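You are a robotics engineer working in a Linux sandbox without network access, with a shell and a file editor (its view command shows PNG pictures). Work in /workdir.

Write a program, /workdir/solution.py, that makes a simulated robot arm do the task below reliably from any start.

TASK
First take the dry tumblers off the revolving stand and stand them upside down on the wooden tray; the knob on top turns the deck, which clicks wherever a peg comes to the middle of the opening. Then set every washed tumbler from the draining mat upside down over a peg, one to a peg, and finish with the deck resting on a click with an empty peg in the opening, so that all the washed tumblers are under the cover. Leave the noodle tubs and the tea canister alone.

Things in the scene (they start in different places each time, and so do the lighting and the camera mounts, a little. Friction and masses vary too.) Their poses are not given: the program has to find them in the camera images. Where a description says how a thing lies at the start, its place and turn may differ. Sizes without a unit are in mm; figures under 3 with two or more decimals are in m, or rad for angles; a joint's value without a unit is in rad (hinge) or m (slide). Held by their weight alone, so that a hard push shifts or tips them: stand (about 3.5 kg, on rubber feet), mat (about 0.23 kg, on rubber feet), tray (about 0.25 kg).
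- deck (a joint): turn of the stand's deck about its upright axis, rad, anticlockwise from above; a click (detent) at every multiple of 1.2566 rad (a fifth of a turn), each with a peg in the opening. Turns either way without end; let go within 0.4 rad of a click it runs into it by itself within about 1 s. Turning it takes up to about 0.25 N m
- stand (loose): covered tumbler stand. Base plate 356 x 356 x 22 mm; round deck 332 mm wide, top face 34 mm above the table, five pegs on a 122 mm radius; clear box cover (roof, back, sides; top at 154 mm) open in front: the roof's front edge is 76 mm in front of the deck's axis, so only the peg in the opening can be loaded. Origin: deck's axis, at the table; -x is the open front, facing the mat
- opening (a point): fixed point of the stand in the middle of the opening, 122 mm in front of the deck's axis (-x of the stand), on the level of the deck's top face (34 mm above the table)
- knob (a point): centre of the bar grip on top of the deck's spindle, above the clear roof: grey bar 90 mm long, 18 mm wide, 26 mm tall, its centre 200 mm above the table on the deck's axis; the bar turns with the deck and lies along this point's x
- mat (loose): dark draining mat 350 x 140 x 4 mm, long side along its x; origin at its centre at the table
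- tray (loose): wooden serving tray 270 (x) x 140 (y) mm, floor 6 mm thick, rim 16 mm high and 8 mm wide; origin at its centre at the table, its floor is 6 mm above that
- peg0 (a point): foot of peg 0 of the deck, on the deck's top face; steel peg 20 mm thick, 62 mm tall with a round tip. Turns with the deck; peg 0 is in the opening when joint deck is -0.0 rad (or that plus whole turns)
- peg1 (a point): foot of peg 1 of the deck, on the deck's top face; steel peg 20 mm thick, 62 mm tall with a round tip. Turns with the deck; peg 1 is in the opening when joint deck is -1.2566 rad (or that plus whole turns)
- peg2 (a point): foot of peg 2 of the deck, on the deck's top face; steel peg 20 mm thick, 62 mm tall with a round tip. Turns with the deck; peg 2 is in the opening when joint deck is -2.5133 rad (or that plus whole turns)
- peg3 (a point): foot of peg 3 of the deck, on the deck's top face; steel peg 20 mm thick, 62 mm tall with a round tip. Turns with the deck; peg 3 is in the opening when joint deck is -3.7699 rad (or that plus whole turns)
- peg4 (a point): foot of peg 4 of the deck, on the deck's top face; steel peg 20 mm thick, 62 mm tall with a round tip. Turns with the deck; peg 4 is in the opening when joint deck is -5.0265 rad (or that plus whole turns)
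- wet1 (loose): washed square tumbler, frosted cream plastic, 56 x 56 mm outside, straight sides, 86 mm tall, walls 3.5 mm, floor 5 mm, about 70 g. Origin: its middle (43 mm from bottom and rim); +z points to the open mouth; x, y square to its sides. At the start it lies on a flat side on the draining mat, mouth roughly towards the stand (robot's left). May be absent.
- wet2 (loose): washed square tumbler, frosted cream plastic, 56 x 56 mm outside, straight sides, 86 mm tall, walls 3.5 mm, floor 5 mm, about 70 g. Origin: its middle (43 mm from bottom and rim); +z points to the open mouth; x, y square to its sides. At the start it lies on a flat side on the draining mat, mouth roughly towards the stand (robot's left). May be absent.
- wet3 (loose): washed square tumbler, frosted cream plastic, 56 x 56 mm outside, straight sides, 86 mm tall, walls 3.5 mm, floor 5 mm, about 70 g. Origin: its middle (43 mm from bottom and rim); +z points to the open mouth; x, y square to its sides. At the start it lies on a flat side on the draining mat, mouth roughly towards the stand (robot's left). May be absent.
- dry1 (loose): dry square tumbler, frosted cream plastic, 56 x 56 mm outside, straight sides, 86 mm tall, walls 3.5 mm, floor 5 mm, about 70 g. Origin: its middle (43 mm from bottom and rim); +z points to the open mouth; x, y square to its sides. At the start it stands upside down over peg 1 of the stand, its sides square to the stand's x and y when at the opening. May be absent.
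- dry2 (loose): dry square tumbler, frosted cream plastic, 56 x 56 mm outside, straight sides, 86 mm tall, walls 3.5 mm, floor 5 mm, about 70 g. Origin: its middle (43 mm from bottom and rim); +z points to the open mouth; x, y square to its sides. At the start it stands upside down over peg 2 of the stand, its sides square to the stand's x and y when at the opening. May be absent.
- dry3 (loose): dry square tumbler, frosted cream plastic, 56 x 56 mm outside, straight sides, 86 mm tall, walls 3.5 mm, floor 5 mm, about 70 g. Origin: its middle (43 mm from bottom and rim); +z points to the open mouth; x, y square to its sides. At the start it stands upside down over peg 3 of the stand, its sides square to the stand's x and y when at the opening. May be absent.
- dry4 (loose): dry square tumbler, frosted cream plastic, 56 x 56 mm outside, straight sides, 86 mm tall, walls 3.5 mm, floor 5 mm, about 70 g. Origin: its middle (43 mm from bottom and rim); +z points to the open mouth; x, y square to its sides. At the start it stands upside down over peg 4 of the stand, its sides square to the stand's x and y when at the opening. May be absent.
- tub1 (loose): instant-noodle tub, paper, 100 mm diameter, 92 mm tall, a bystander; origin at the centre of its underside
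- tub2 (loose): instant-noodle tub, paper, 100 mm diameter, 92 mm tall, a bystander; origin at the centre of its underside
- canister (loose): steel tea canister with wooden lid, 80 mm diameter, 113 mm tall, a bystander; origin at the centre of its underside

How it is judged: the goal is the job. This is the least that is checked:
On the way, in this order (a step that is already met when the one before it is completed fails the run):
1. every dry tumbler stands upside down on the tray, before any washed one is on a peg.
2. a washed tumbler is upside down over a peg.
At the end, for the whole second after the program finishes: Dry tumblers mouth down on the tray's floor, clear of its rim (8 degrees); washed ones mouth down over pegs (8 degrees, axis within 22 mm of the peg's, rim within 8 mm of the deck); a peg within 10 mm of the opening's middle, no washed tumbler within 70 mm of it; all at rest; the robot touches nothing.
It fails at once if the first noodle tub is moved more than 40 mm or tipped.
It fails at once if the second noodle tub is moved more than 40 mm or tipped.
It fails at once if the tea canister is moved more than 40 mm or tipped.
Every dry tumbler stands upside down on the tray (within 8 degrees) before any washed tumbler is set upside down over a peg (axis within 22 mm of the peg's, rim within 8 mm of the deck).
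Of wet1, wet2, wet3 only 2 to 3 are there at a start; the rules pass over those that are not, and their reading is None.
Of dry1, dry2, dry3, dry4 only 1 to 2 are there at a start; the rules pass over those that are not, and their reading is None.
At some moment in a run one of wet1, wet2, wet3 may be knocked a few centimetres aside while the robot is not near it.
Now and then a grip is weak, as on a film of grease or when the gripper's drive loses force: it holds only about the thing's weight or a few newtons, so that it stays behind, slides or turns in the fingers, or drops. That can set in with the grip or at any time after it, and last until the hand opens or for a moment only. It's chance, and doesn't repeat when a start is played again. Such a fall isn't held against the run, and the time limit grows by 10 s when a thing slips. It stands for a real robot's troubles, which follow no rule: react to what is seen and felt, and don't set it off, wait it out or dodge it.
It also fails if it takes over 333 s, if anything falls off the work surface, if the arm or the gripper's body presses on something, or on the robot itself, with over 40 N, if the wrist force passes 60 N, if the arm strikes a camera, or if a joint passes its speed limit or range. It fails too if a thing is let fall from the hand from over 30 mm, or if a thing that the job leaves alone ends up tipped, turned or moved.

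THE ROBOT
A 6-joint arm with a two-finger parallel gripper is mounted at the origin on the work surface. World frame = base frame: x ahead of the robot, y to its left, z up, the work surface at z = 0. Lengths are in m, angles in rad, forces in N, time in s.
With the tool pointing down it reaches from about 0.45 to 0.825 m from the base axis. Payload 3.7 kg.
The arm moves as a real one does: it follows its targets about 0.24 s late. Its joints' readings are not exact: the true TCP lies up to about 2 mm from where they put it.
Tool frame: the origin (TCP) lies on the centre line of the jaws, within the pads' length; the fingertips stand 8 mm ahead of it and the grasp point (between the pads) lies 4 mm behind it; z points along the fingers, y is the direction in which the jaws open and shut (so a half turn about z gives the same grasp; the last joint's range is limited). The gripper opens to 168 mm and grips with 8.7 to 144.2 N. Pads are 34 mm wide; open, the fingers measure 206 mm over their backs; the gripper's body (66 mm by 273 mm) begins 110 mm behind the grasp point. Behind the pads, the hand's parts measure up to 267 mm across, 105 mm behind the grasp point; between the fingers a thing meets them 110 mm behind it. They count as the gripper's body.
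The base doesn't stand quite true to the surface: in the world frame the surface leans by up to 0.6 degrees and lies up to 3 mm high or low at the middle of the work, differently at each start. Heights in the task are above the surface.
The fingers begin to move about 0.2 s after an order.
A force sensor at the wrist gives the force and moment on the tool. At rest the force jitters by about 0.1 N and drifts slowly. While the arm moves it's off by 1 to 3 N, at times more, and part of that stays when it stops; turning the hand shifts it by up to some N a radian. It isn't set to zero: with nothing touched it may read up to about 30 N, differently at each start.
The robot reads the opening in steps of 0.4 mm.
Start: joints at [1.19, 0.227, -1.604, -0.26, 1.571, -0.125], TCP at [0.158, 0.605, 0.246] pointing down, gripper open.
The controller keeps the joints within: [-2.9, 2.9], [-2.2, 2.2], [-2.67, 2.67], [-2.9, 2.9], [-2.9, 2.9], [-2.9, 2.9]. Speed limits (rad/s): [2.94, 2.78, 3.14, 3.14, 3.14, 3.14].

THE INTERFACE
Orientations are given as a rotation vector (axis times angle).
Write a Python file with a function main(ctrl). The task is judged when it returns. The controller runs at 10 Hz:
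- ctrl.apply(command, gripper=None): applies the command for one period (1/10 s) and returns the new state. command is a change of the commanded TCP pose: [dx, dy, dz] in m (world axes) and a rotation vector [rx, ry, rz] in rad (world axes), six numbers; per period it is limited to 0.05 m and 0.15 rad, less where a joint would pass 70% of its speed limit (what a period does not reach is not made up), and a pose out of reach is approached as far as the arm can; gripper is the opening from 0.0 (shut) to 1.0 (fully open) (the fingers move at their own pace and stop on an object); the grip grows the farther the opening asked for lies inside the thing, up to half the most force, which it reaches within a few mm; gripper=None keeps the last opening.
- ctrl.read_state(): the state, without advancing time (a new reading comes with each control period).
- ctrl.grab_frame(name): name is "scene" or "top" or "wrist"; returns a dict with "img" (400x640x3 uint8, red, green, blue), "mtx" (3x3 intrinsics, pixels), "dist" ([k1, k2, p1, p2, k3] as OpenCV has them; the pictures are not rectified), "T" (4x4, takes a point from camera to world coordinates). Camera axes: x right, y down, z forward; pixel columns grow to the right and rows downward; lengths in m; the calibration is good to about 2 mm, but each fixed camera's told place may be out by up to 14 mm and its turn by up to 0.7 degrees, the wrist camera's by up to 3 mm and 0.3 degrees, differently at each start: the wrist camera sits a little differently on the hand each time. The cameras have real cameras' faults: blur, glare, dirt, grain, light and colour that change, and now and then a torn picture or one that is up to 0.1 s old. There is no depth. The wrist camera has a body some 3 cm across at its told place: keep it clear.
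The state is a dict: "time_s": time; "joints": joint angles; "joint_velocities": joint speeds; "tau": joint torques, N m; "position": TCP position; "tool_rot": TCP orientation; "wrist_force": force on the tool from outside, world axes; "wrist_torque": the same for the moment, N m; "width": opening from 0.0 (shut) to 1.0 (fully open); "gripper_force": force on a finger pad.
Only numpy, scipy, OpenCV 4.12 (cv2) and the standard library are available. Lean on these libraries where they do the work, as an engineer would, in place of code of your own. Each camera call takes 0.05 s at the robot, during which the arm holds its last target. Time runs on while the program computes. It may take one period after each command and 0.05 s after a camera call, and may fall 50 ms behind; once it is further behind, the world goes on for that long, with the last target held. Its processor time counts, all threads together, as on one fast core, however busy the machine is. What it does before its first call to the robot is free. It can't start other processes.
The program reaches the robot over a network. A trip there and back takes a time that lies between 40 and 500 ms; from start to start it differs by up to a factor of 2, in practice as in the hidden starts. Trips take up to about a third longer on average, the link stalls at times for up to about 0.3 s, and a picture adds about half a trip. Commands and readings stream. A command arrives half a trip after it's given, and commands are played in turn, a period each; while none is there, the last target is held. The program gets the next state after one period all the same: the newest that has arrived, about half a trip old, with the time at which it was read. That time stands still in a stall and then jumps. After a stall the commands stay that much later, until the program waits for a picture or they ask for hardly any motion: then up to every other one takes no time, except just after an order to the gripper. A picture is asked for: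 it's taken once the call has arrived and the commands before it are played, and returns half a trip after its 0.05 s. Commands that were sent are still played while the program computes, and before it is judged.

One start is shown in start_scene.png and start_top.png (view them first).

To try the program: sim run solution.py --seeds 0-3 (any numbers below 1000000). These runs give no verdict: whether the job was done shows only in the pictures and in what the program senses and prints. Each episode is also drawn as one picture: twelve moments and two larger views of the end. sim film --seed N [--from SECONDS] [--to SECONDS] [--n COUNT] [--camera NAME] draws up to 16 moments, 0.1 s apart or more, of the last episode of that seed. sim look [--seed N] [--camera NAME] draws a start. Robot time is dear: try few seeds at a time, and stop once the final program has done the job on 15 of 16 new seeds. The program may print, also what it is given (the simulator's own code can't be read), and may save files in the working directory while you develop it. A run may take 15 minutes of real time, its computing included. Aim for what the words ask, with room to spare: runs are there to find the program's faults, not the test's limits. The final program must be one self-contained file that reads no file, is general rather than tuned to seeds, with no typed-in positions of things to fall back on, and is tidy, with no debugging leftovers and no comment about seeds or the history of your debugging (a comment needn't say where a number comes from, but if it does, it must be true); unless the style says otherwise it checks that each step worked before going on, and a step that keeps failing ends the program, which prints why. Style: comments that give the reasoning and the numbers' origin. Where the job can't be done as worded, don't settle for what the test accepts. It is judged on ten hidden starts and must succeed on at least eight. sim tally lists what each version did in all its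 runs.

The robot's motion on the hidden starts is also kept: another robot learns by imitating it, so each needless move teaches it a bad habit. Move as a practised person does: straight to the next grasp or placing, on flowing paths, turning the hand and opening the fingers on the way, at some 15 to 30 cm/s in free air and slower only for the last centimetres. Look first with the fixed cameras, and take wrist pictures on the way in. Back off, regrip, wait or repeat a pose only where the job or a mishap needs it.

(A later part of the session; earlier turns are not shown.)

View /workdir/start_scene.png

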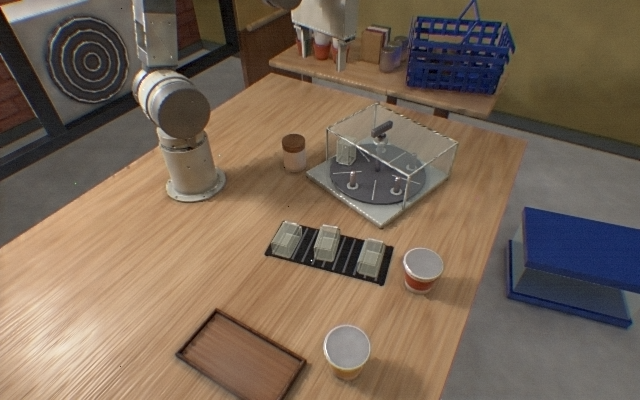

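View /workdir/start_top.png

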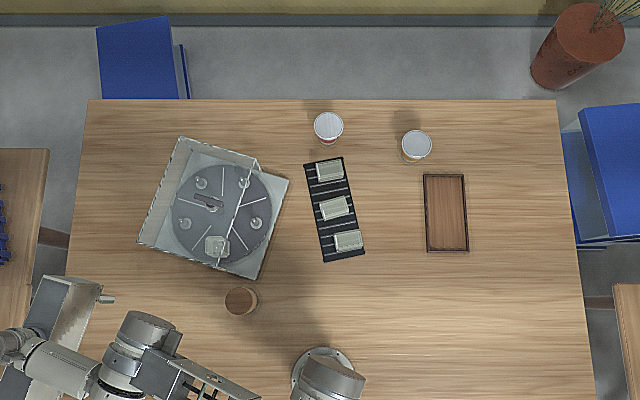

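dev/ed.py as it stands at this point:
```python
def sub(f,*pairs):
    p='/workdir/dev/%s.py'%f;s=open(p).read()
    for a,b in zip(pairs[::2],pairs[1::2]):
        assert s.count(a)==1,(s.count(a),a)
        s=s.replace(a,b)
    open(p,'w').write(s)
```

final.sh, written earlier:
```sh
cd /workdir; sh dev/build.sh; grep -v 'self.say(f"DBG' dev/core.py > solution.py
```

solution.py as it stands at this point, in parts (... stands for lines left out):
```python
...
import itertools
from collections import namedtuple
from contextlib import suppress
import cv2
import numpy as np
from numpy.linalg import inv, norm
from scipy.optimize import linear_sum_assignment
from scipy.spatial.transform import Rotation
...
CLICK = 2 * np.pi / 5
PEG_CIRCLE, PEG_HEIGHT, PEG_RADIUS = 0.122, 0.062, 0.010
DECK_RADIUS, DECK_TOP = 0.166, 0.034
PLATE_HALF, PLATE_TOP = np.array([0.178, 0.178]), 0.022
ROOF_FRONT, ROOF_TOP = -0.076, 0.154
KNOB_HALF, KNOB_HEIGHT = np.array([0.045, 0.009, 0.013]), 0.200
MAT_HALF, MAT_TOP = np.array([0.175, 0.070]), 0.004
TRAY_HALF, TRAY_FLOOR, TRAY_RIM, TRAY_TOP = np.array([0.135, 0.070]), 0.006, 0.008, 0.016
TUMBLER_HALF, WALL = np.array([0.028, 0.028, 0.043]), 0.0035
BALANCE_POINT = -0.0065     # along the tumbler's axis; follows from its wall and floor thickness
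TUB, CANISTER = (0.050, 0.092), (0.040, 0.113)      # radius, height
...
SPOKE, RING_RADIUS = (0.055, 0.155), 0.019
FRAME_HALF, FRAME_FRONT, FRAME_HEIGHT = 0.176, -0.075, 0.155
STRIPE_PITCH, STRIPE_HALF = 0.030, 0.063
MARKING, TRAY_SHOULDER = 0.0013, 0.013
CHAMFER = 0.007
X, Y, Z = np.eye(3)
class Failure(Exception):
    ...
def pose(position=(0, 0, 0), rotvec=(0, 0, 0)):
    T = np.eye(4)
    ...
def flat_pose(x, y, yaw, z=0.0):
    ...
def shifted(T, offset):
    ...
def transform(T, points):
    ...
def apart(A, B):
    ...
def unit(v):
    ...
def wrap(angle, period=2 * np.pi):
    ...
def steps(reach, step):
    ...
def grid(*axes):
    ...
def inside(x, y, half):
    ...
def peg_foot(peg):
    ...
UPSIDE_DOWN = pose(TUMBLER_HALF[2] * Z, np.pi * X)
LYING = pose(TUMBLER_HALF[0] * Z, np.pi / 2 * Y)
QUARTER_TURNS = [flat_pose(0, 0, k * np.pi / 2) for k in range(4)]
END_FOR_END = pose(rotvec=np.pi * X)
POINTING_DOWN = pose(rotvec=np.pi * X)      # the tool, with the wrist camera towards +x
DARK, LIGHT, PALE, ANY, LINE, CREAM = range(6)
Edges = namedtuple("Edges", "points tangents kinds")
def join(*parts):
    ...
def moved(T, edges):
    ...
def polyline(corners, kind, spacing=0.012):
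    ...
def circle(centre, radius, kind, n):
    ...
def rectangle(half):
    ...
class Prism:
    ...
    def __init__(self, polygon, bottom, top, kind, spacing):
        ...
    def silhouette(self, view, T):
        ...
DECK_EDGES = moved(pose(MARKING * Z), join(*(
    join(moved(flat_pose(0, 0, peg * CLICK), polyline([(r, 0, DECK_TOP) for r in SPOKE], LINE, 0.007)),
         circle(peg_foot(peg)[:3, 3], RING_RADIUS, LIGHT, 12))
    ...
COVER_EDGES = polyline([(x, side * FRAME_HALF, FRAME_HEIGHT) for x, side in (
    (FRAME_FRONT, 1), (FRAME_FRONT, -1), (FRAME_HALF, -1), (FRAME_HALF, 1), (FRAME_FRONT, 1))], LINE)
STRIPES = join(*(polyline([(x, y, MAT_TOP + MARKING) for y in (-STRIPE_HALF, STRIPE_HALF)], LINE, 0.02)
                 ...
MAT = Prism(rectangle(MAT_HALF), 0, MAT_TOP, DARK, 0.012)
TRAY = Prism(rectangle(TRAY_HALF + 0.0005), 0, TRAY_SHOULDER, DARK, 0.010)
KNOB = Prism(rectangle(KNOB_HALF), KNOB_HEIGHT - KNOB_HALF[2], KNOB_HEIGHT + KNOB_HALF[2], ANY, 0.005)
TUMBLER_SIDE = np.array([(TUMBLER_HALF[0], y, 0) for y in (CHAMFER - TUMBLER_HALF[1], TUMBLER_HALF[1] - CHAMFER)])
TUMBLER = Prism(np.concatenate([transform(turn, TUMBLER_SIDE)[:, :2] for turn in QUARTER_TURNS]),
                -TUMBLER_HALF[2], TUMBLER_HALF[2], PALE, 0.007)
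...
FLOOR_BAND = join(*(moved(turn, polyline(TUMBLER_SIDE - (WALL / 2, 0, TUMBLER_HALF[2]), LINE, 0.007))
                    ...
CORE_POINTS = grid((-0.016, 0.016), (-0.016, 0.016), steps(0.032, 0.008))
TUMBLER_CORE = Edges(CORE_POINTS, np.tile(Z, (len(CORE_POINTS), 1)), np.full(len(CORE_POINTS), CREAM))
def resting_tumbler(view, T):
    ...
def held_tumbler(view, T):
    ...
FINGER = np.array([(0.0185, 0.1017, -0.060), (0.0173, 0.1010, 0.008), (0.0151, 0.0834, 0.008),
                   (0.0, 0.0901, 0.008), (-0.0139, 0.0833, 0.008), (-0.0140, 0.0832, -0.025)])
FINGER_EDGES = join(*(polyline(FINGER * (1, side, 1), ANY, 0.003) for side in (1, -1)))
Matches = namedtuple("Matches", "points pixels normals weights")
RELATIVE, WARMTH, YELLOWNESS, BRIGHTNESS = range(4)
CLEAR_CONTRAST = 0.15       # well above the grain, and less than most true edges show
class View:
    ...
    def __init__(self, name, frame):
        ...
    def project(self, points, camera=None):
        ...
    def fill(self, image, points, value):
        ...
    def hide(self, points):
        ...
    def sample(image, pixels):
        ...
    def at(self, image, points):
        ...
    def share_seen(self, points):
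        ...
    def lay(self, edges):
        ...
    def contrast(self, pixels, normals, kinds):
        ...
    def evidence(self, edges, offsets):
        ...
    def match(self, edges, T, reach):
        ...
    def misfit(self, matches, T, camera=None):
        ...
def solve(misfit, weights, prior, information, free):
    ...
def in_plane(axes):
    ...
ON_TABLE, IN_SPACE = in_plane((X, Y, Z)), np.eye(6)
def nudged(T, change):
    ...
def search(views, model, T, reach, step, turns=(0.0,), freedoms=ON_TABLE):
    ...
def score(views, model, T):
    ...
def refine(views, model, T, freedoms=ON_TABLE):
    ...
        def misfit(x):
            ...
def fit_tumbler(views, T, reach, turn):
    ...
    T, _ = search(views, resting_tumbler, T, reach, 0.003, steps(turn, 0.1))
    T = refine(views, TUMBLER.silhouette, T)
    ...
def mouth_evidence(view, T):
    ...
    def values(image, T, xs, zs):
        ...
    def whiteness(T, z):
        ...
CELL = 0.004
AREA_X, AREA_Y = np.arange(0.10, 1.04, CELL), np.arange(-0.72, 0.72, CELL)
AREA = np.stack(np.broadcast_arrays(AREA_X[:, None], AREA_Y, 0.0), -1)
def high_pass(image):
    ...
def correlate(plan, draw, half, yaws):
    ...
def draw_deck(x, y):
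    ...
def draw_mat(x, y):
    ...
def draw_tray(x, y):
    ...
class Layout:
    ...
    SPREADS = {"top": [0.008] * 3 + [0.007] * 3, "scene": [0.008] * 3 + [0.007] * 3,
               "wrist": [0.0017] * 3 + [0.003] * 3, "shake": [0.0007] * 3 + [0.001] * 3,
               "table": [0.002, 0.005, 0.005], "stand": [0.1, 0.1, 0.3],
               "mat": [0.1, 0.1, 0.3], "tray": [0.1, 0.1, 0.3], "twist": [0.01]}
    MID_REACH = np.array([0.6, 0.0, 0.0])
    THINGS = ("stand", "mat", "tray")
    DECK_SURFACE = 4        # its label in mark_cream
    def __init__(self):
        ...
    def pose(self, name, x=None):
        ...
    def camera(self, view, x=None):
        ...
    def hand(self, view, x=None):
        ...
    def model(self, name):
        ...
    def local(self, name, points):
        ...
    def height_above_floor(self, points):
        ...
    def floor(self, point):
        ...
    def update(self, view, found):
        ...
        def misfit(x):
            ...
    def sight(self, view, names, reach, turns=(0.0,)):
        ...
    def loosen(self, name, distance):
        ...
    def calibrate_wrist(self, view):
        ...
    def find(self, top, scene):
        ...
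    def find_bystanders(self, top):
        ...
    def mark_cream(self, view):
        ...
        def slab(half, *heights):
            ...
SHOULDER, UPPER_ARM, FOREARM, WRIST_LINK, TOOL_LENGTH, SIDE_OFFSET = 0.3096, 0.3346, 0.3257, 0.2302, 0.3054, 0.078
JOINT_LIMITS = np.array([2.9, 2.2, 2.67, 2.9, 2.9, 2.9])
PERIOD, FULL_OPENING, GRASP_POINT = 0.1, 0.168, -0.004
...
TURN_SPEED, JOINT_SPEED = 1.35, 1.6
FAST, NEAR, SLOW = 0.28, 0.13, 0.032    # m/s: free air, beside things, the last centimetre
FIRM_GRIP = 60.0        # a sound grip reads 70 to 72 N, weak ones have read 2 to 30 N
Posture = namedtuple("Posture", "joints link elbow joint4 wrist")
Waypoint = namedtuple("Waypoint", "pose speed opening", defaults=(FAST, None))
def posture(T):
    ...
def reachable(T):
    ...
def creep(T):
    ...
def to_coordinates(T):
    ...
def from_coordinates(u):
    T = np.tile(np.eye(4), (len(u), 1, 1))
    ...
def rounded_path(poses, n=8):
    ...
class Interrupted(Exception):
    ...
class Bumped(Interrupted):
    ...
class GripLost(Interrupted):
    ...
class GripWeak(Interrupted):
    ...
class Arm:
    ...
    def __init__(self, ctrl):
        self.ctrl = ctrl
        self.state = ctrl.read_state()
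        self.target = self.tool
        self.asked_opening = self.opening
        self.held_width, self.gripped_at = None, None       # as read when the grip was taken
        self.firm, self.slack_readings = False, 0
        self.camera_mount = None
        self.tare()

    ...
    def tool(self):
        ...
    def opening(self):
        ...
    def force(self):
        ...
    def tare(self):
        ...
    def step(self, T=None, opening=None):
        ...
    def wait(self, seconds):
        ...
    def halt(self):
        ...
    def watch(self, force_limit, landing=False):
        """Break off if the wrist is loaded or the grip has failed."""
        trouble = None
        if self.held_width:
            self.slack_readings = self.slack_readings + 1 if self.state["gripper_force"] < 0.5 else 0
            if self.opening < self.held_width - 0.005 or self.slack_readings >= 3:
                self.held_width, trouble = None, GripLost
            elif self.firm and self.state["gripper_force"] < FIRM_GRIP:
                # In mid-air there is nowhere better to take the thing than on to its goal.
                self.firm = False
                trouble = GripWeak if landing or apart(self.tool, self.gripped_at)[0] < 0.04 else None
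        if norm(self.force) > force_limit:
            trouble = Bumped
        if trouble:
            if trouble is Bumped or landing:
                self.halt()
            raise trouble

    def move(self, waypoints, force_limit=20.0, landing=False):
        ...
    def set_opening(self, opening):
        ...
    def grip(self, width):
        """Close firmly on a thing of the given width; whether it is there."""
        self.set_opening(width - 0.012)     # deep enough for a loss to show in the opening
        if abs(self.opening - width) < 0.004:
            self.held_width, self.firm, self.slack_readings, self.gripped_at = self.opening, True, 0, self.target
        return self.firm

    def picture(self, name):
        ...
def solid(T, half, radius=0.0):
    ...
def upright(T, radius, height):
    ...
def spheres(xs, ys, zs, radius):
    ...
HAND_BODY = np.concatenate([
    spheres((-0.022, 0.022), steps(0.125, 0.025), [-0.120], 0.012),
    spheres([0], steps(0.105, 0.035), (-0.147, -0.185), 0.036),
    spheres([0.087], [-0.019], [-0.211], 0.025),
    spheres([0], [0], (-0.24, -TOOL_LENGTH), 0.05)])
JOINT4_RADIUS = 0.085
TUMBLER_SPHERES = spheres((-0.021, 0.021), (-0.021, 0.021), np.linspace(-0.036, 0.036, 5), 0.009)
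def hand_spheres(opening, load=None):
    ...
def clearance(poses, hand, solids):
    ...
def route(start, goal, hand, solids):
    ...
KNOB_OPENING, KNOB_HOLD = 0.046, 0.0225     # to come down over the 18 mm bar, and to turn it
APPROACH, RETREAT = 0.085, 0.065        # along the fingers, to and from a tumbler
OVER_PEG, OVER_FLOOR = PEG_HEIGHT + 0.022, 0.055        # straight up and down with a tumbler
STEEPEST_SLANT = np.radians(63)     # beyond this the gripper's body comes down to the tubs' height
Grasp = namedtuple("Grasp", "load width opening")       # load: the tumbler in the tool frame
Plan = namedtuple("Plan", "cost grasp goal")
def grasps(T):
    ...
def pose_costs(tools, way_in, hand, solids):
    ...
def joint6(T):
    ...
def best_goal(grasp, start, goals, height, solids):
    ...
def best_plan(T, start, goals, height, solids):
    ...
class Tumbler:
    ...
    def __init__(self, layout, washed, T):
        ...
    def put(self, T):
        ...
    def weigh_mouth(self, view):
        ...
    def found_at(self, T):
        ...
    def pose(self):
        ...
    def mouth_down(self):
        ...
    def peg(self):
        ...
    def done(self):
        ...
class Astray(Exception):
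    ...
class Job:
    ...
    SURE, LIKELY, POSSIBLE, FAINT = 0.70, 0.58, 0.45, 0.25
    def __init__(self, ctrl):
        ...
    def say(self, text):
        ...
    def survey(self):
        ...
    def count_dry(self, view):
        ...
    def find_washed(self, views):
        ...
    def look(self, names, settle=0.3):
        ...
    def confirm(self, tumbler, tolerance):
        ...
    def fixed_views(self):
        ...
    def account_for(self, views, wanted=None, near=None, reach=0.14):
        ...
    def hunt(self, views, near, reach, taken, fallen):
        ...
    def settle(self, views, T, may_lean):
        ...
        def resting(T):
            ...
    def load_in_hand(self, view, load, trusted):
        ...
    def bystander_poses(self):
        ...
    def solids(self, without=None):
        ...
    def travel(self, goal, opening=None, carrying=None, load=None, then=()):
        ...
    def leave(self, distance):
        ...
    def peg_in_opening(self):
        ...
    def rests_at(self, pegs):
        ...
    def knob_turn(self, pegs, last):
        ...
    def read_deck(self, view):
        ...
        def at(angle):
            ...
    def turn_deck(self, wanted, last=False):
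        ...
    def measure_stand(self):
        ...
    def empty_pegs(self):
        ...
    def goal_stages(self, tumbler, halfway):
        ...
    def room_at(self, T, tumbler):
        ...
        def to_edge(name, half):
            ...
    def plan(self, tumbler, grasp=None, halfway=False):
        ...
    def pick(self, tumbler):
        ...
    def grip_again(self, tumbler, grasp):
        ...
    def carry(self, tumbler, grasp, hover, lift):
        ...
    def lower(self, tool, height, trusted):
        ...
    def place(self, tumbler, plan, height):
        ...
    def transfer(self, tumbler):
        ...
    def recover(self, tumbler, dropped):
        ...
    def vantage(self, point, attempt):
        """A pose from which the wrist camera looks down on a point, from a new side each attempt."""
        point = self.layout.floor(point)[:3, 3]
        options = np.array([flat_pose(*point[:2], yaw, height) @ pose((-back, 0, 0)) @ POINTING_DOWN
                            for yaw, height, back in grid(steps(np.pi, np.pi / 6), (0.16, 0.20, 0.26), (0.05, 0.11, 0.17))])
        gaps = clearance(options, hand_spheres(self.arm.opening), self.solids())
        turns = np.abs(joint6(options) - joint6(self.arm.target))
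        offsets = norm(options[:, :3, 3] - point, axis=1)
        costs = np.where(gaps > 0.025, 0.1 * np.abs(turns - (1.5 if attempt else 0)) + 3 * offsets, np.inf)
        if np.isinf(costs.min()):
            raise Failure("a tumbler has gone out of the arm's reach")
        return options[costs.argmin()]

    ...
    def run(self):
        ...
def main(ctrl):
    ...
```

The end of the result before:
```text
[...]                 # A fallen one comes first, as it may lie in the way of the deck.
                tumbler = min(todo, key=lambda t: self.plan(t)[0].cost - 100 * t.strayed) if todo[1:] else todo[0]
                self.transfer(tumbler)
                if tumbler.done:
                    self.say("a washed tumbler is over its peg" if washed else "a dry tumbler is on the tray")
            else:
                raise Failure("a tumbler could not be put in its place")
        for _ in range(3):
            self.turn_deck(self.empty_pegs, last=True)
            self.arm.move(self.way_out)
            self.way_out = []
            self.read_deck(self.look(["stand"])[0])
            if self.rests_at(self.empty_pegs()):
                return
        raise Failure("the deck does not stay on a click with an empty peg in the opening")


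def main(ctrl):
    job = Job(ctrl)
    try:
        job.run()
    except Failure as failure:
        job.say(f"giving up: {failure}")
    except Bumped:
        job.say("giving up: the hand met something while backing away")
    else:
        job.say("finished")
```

```bash
cd /workdir/dev; python3 - <<'E'
from ed import sub
sub('p3','''            self.slack_readings = self.slack_readings + 1 if self.state["gripper_force"] < 0.5 else 0
            if self.opening < self.held_width - 0.005 or self.slack_readings >= 3:''','''            if self.opening < self.held_width - 0.005:''',
'''        self.firm, self.slack_readings = False, 0
''','''        self.firm = False       # the grip has had its full force ever since
''','self.held_width, self.firm, self.slack_readings, self.gripped_at = self.opening, True, 0, self.target','self.held_width, self.firm, self.gripped_at = self.opening, True, self.target')
sub('p4','''        options = np.array([flat_pose(*point[:2], yaw, height) @ pose((-back, 0, 0)) @ POINTING_DOWN
                            for yaw, height, back in grid(steps(np.pi, np.pi / 6), (0.16, 0.20, 0.26), (0.05, 0.11, 0.17))])''',
'''        stations = grid(steps(np.pi, np.pi / 6), (0.16, 0.20, 0.26), (0.05, 0.11, 0.17))
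        options = np.array([flat_pose(*point[:2], yaw, height) @ pose((-back, 0, 0)) @ POINTING_DOWN
                            for yaw, height, back in stations])''')
E
cd ..; sh dev/final.sh; export OMP_NUM_THREADS=1; cat > dev/sv.py <<'E'
import pickle,glob,os,numpy as np,core,io,contextlib
from core import *
seen=set()
for f in sorted(glob.glob('data/run_[23]*.pkl'),key=os.path.getmtime):
    d=pickle.load(open(f,'rb'));V=d['views'][:3];key=tuple(V[0]['frame']['T'][:3,3].round(4))
    if key in seen: continue
    seen.add(key)
    class C:
        def read_state(s): return V[0]['state']
        def grab_frame(s,n): return [v for v in V if v['name']==n][0]['frame']
    j=Job(C());R=[];o=core.fit_tumbler
    def ft(views,T,a,b):
        r=o(views,T,a,b);R.append('%.2f/%.2f'%(r[1],views[0].at(views[0].cream,transform(T,CORE_POINTS)).mean()));return r
    core.fit_tumbler=ft
    with contextlib.redirect_stdout(io.StringIO()): j.survey()
    core.fit_tumbler=o;print(f[-8:-4],sum(t.washed for t in j.tumblers),*R)
E
python3 dev/sv.py
```

```text
6112 2 0.89/1.20 0.88/1.20 0.44/0.66
5652 3 0.89/1.20 0.88/1.20 0.87/1.20
4806 2 0.87/1.20 0.87/1.18 0.43/0.68
6082 3 0.88/1.20 0.88/1.20 0.88/1.20
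8671 2 0.88/1.20 0.88/1.20 0.27/0.86
7219 3 0.84/1.20 0.88/1.20 0.88/1.20
8878 2 0.82/1.20 0.88/1.19 0.35/0.80
7492 3 0.87/1.20 0.87/1.20 0.87/1.20
2243 2 0.88/1.20 0.88/1.20 0.37/0.75
4626 3 0.85/1.20 0.86/1.20 0.84/1.20
2882 3 0.81/1.20 0.84/1.20 0.86/1.20
3039 3 0.79/1.20 0.82/1.20 0.83/1.20
5231 2 0.88/1.20 0.88/1.20 0.31/0.68
4209 3 0.76/1.20 0.74/1.20 0.75/1.20
5107 3 0.88/1.20 0.88/1.19 0.85/1.13
4973 3 0.85/1.20 0.85/1.20 0.85/1.20
8177 3 0.77/1.20 0.79/1.20 0.81/1.20
8249 3 0.85/1.20 0.86/1.20 0.87/1.20
2759 3 0.88/1.20 0.88/1.20 0.88/1.20
0633 3 0.87/1.20 0.89/1.20 0.88/1.20
5598 2 0.83/1.20 0.84/1.20 0.32/0.91
1750 3 0.88/1.20 0.88/1.20 0.88/1.20
4135 2 0.86/1.20 0.87/1.20 0.56/1.03
5092 2 0.86/1.17 0.85/1.12 0.40/0.42
7564 2 0.88/1.20 0.89/1.20 0.40/0.59
0348 2 0.86/1.20 0.87/1.20 0.33/0.52
1196 3 0.86/1.20 0.88/1.20 0.88/1.20
```

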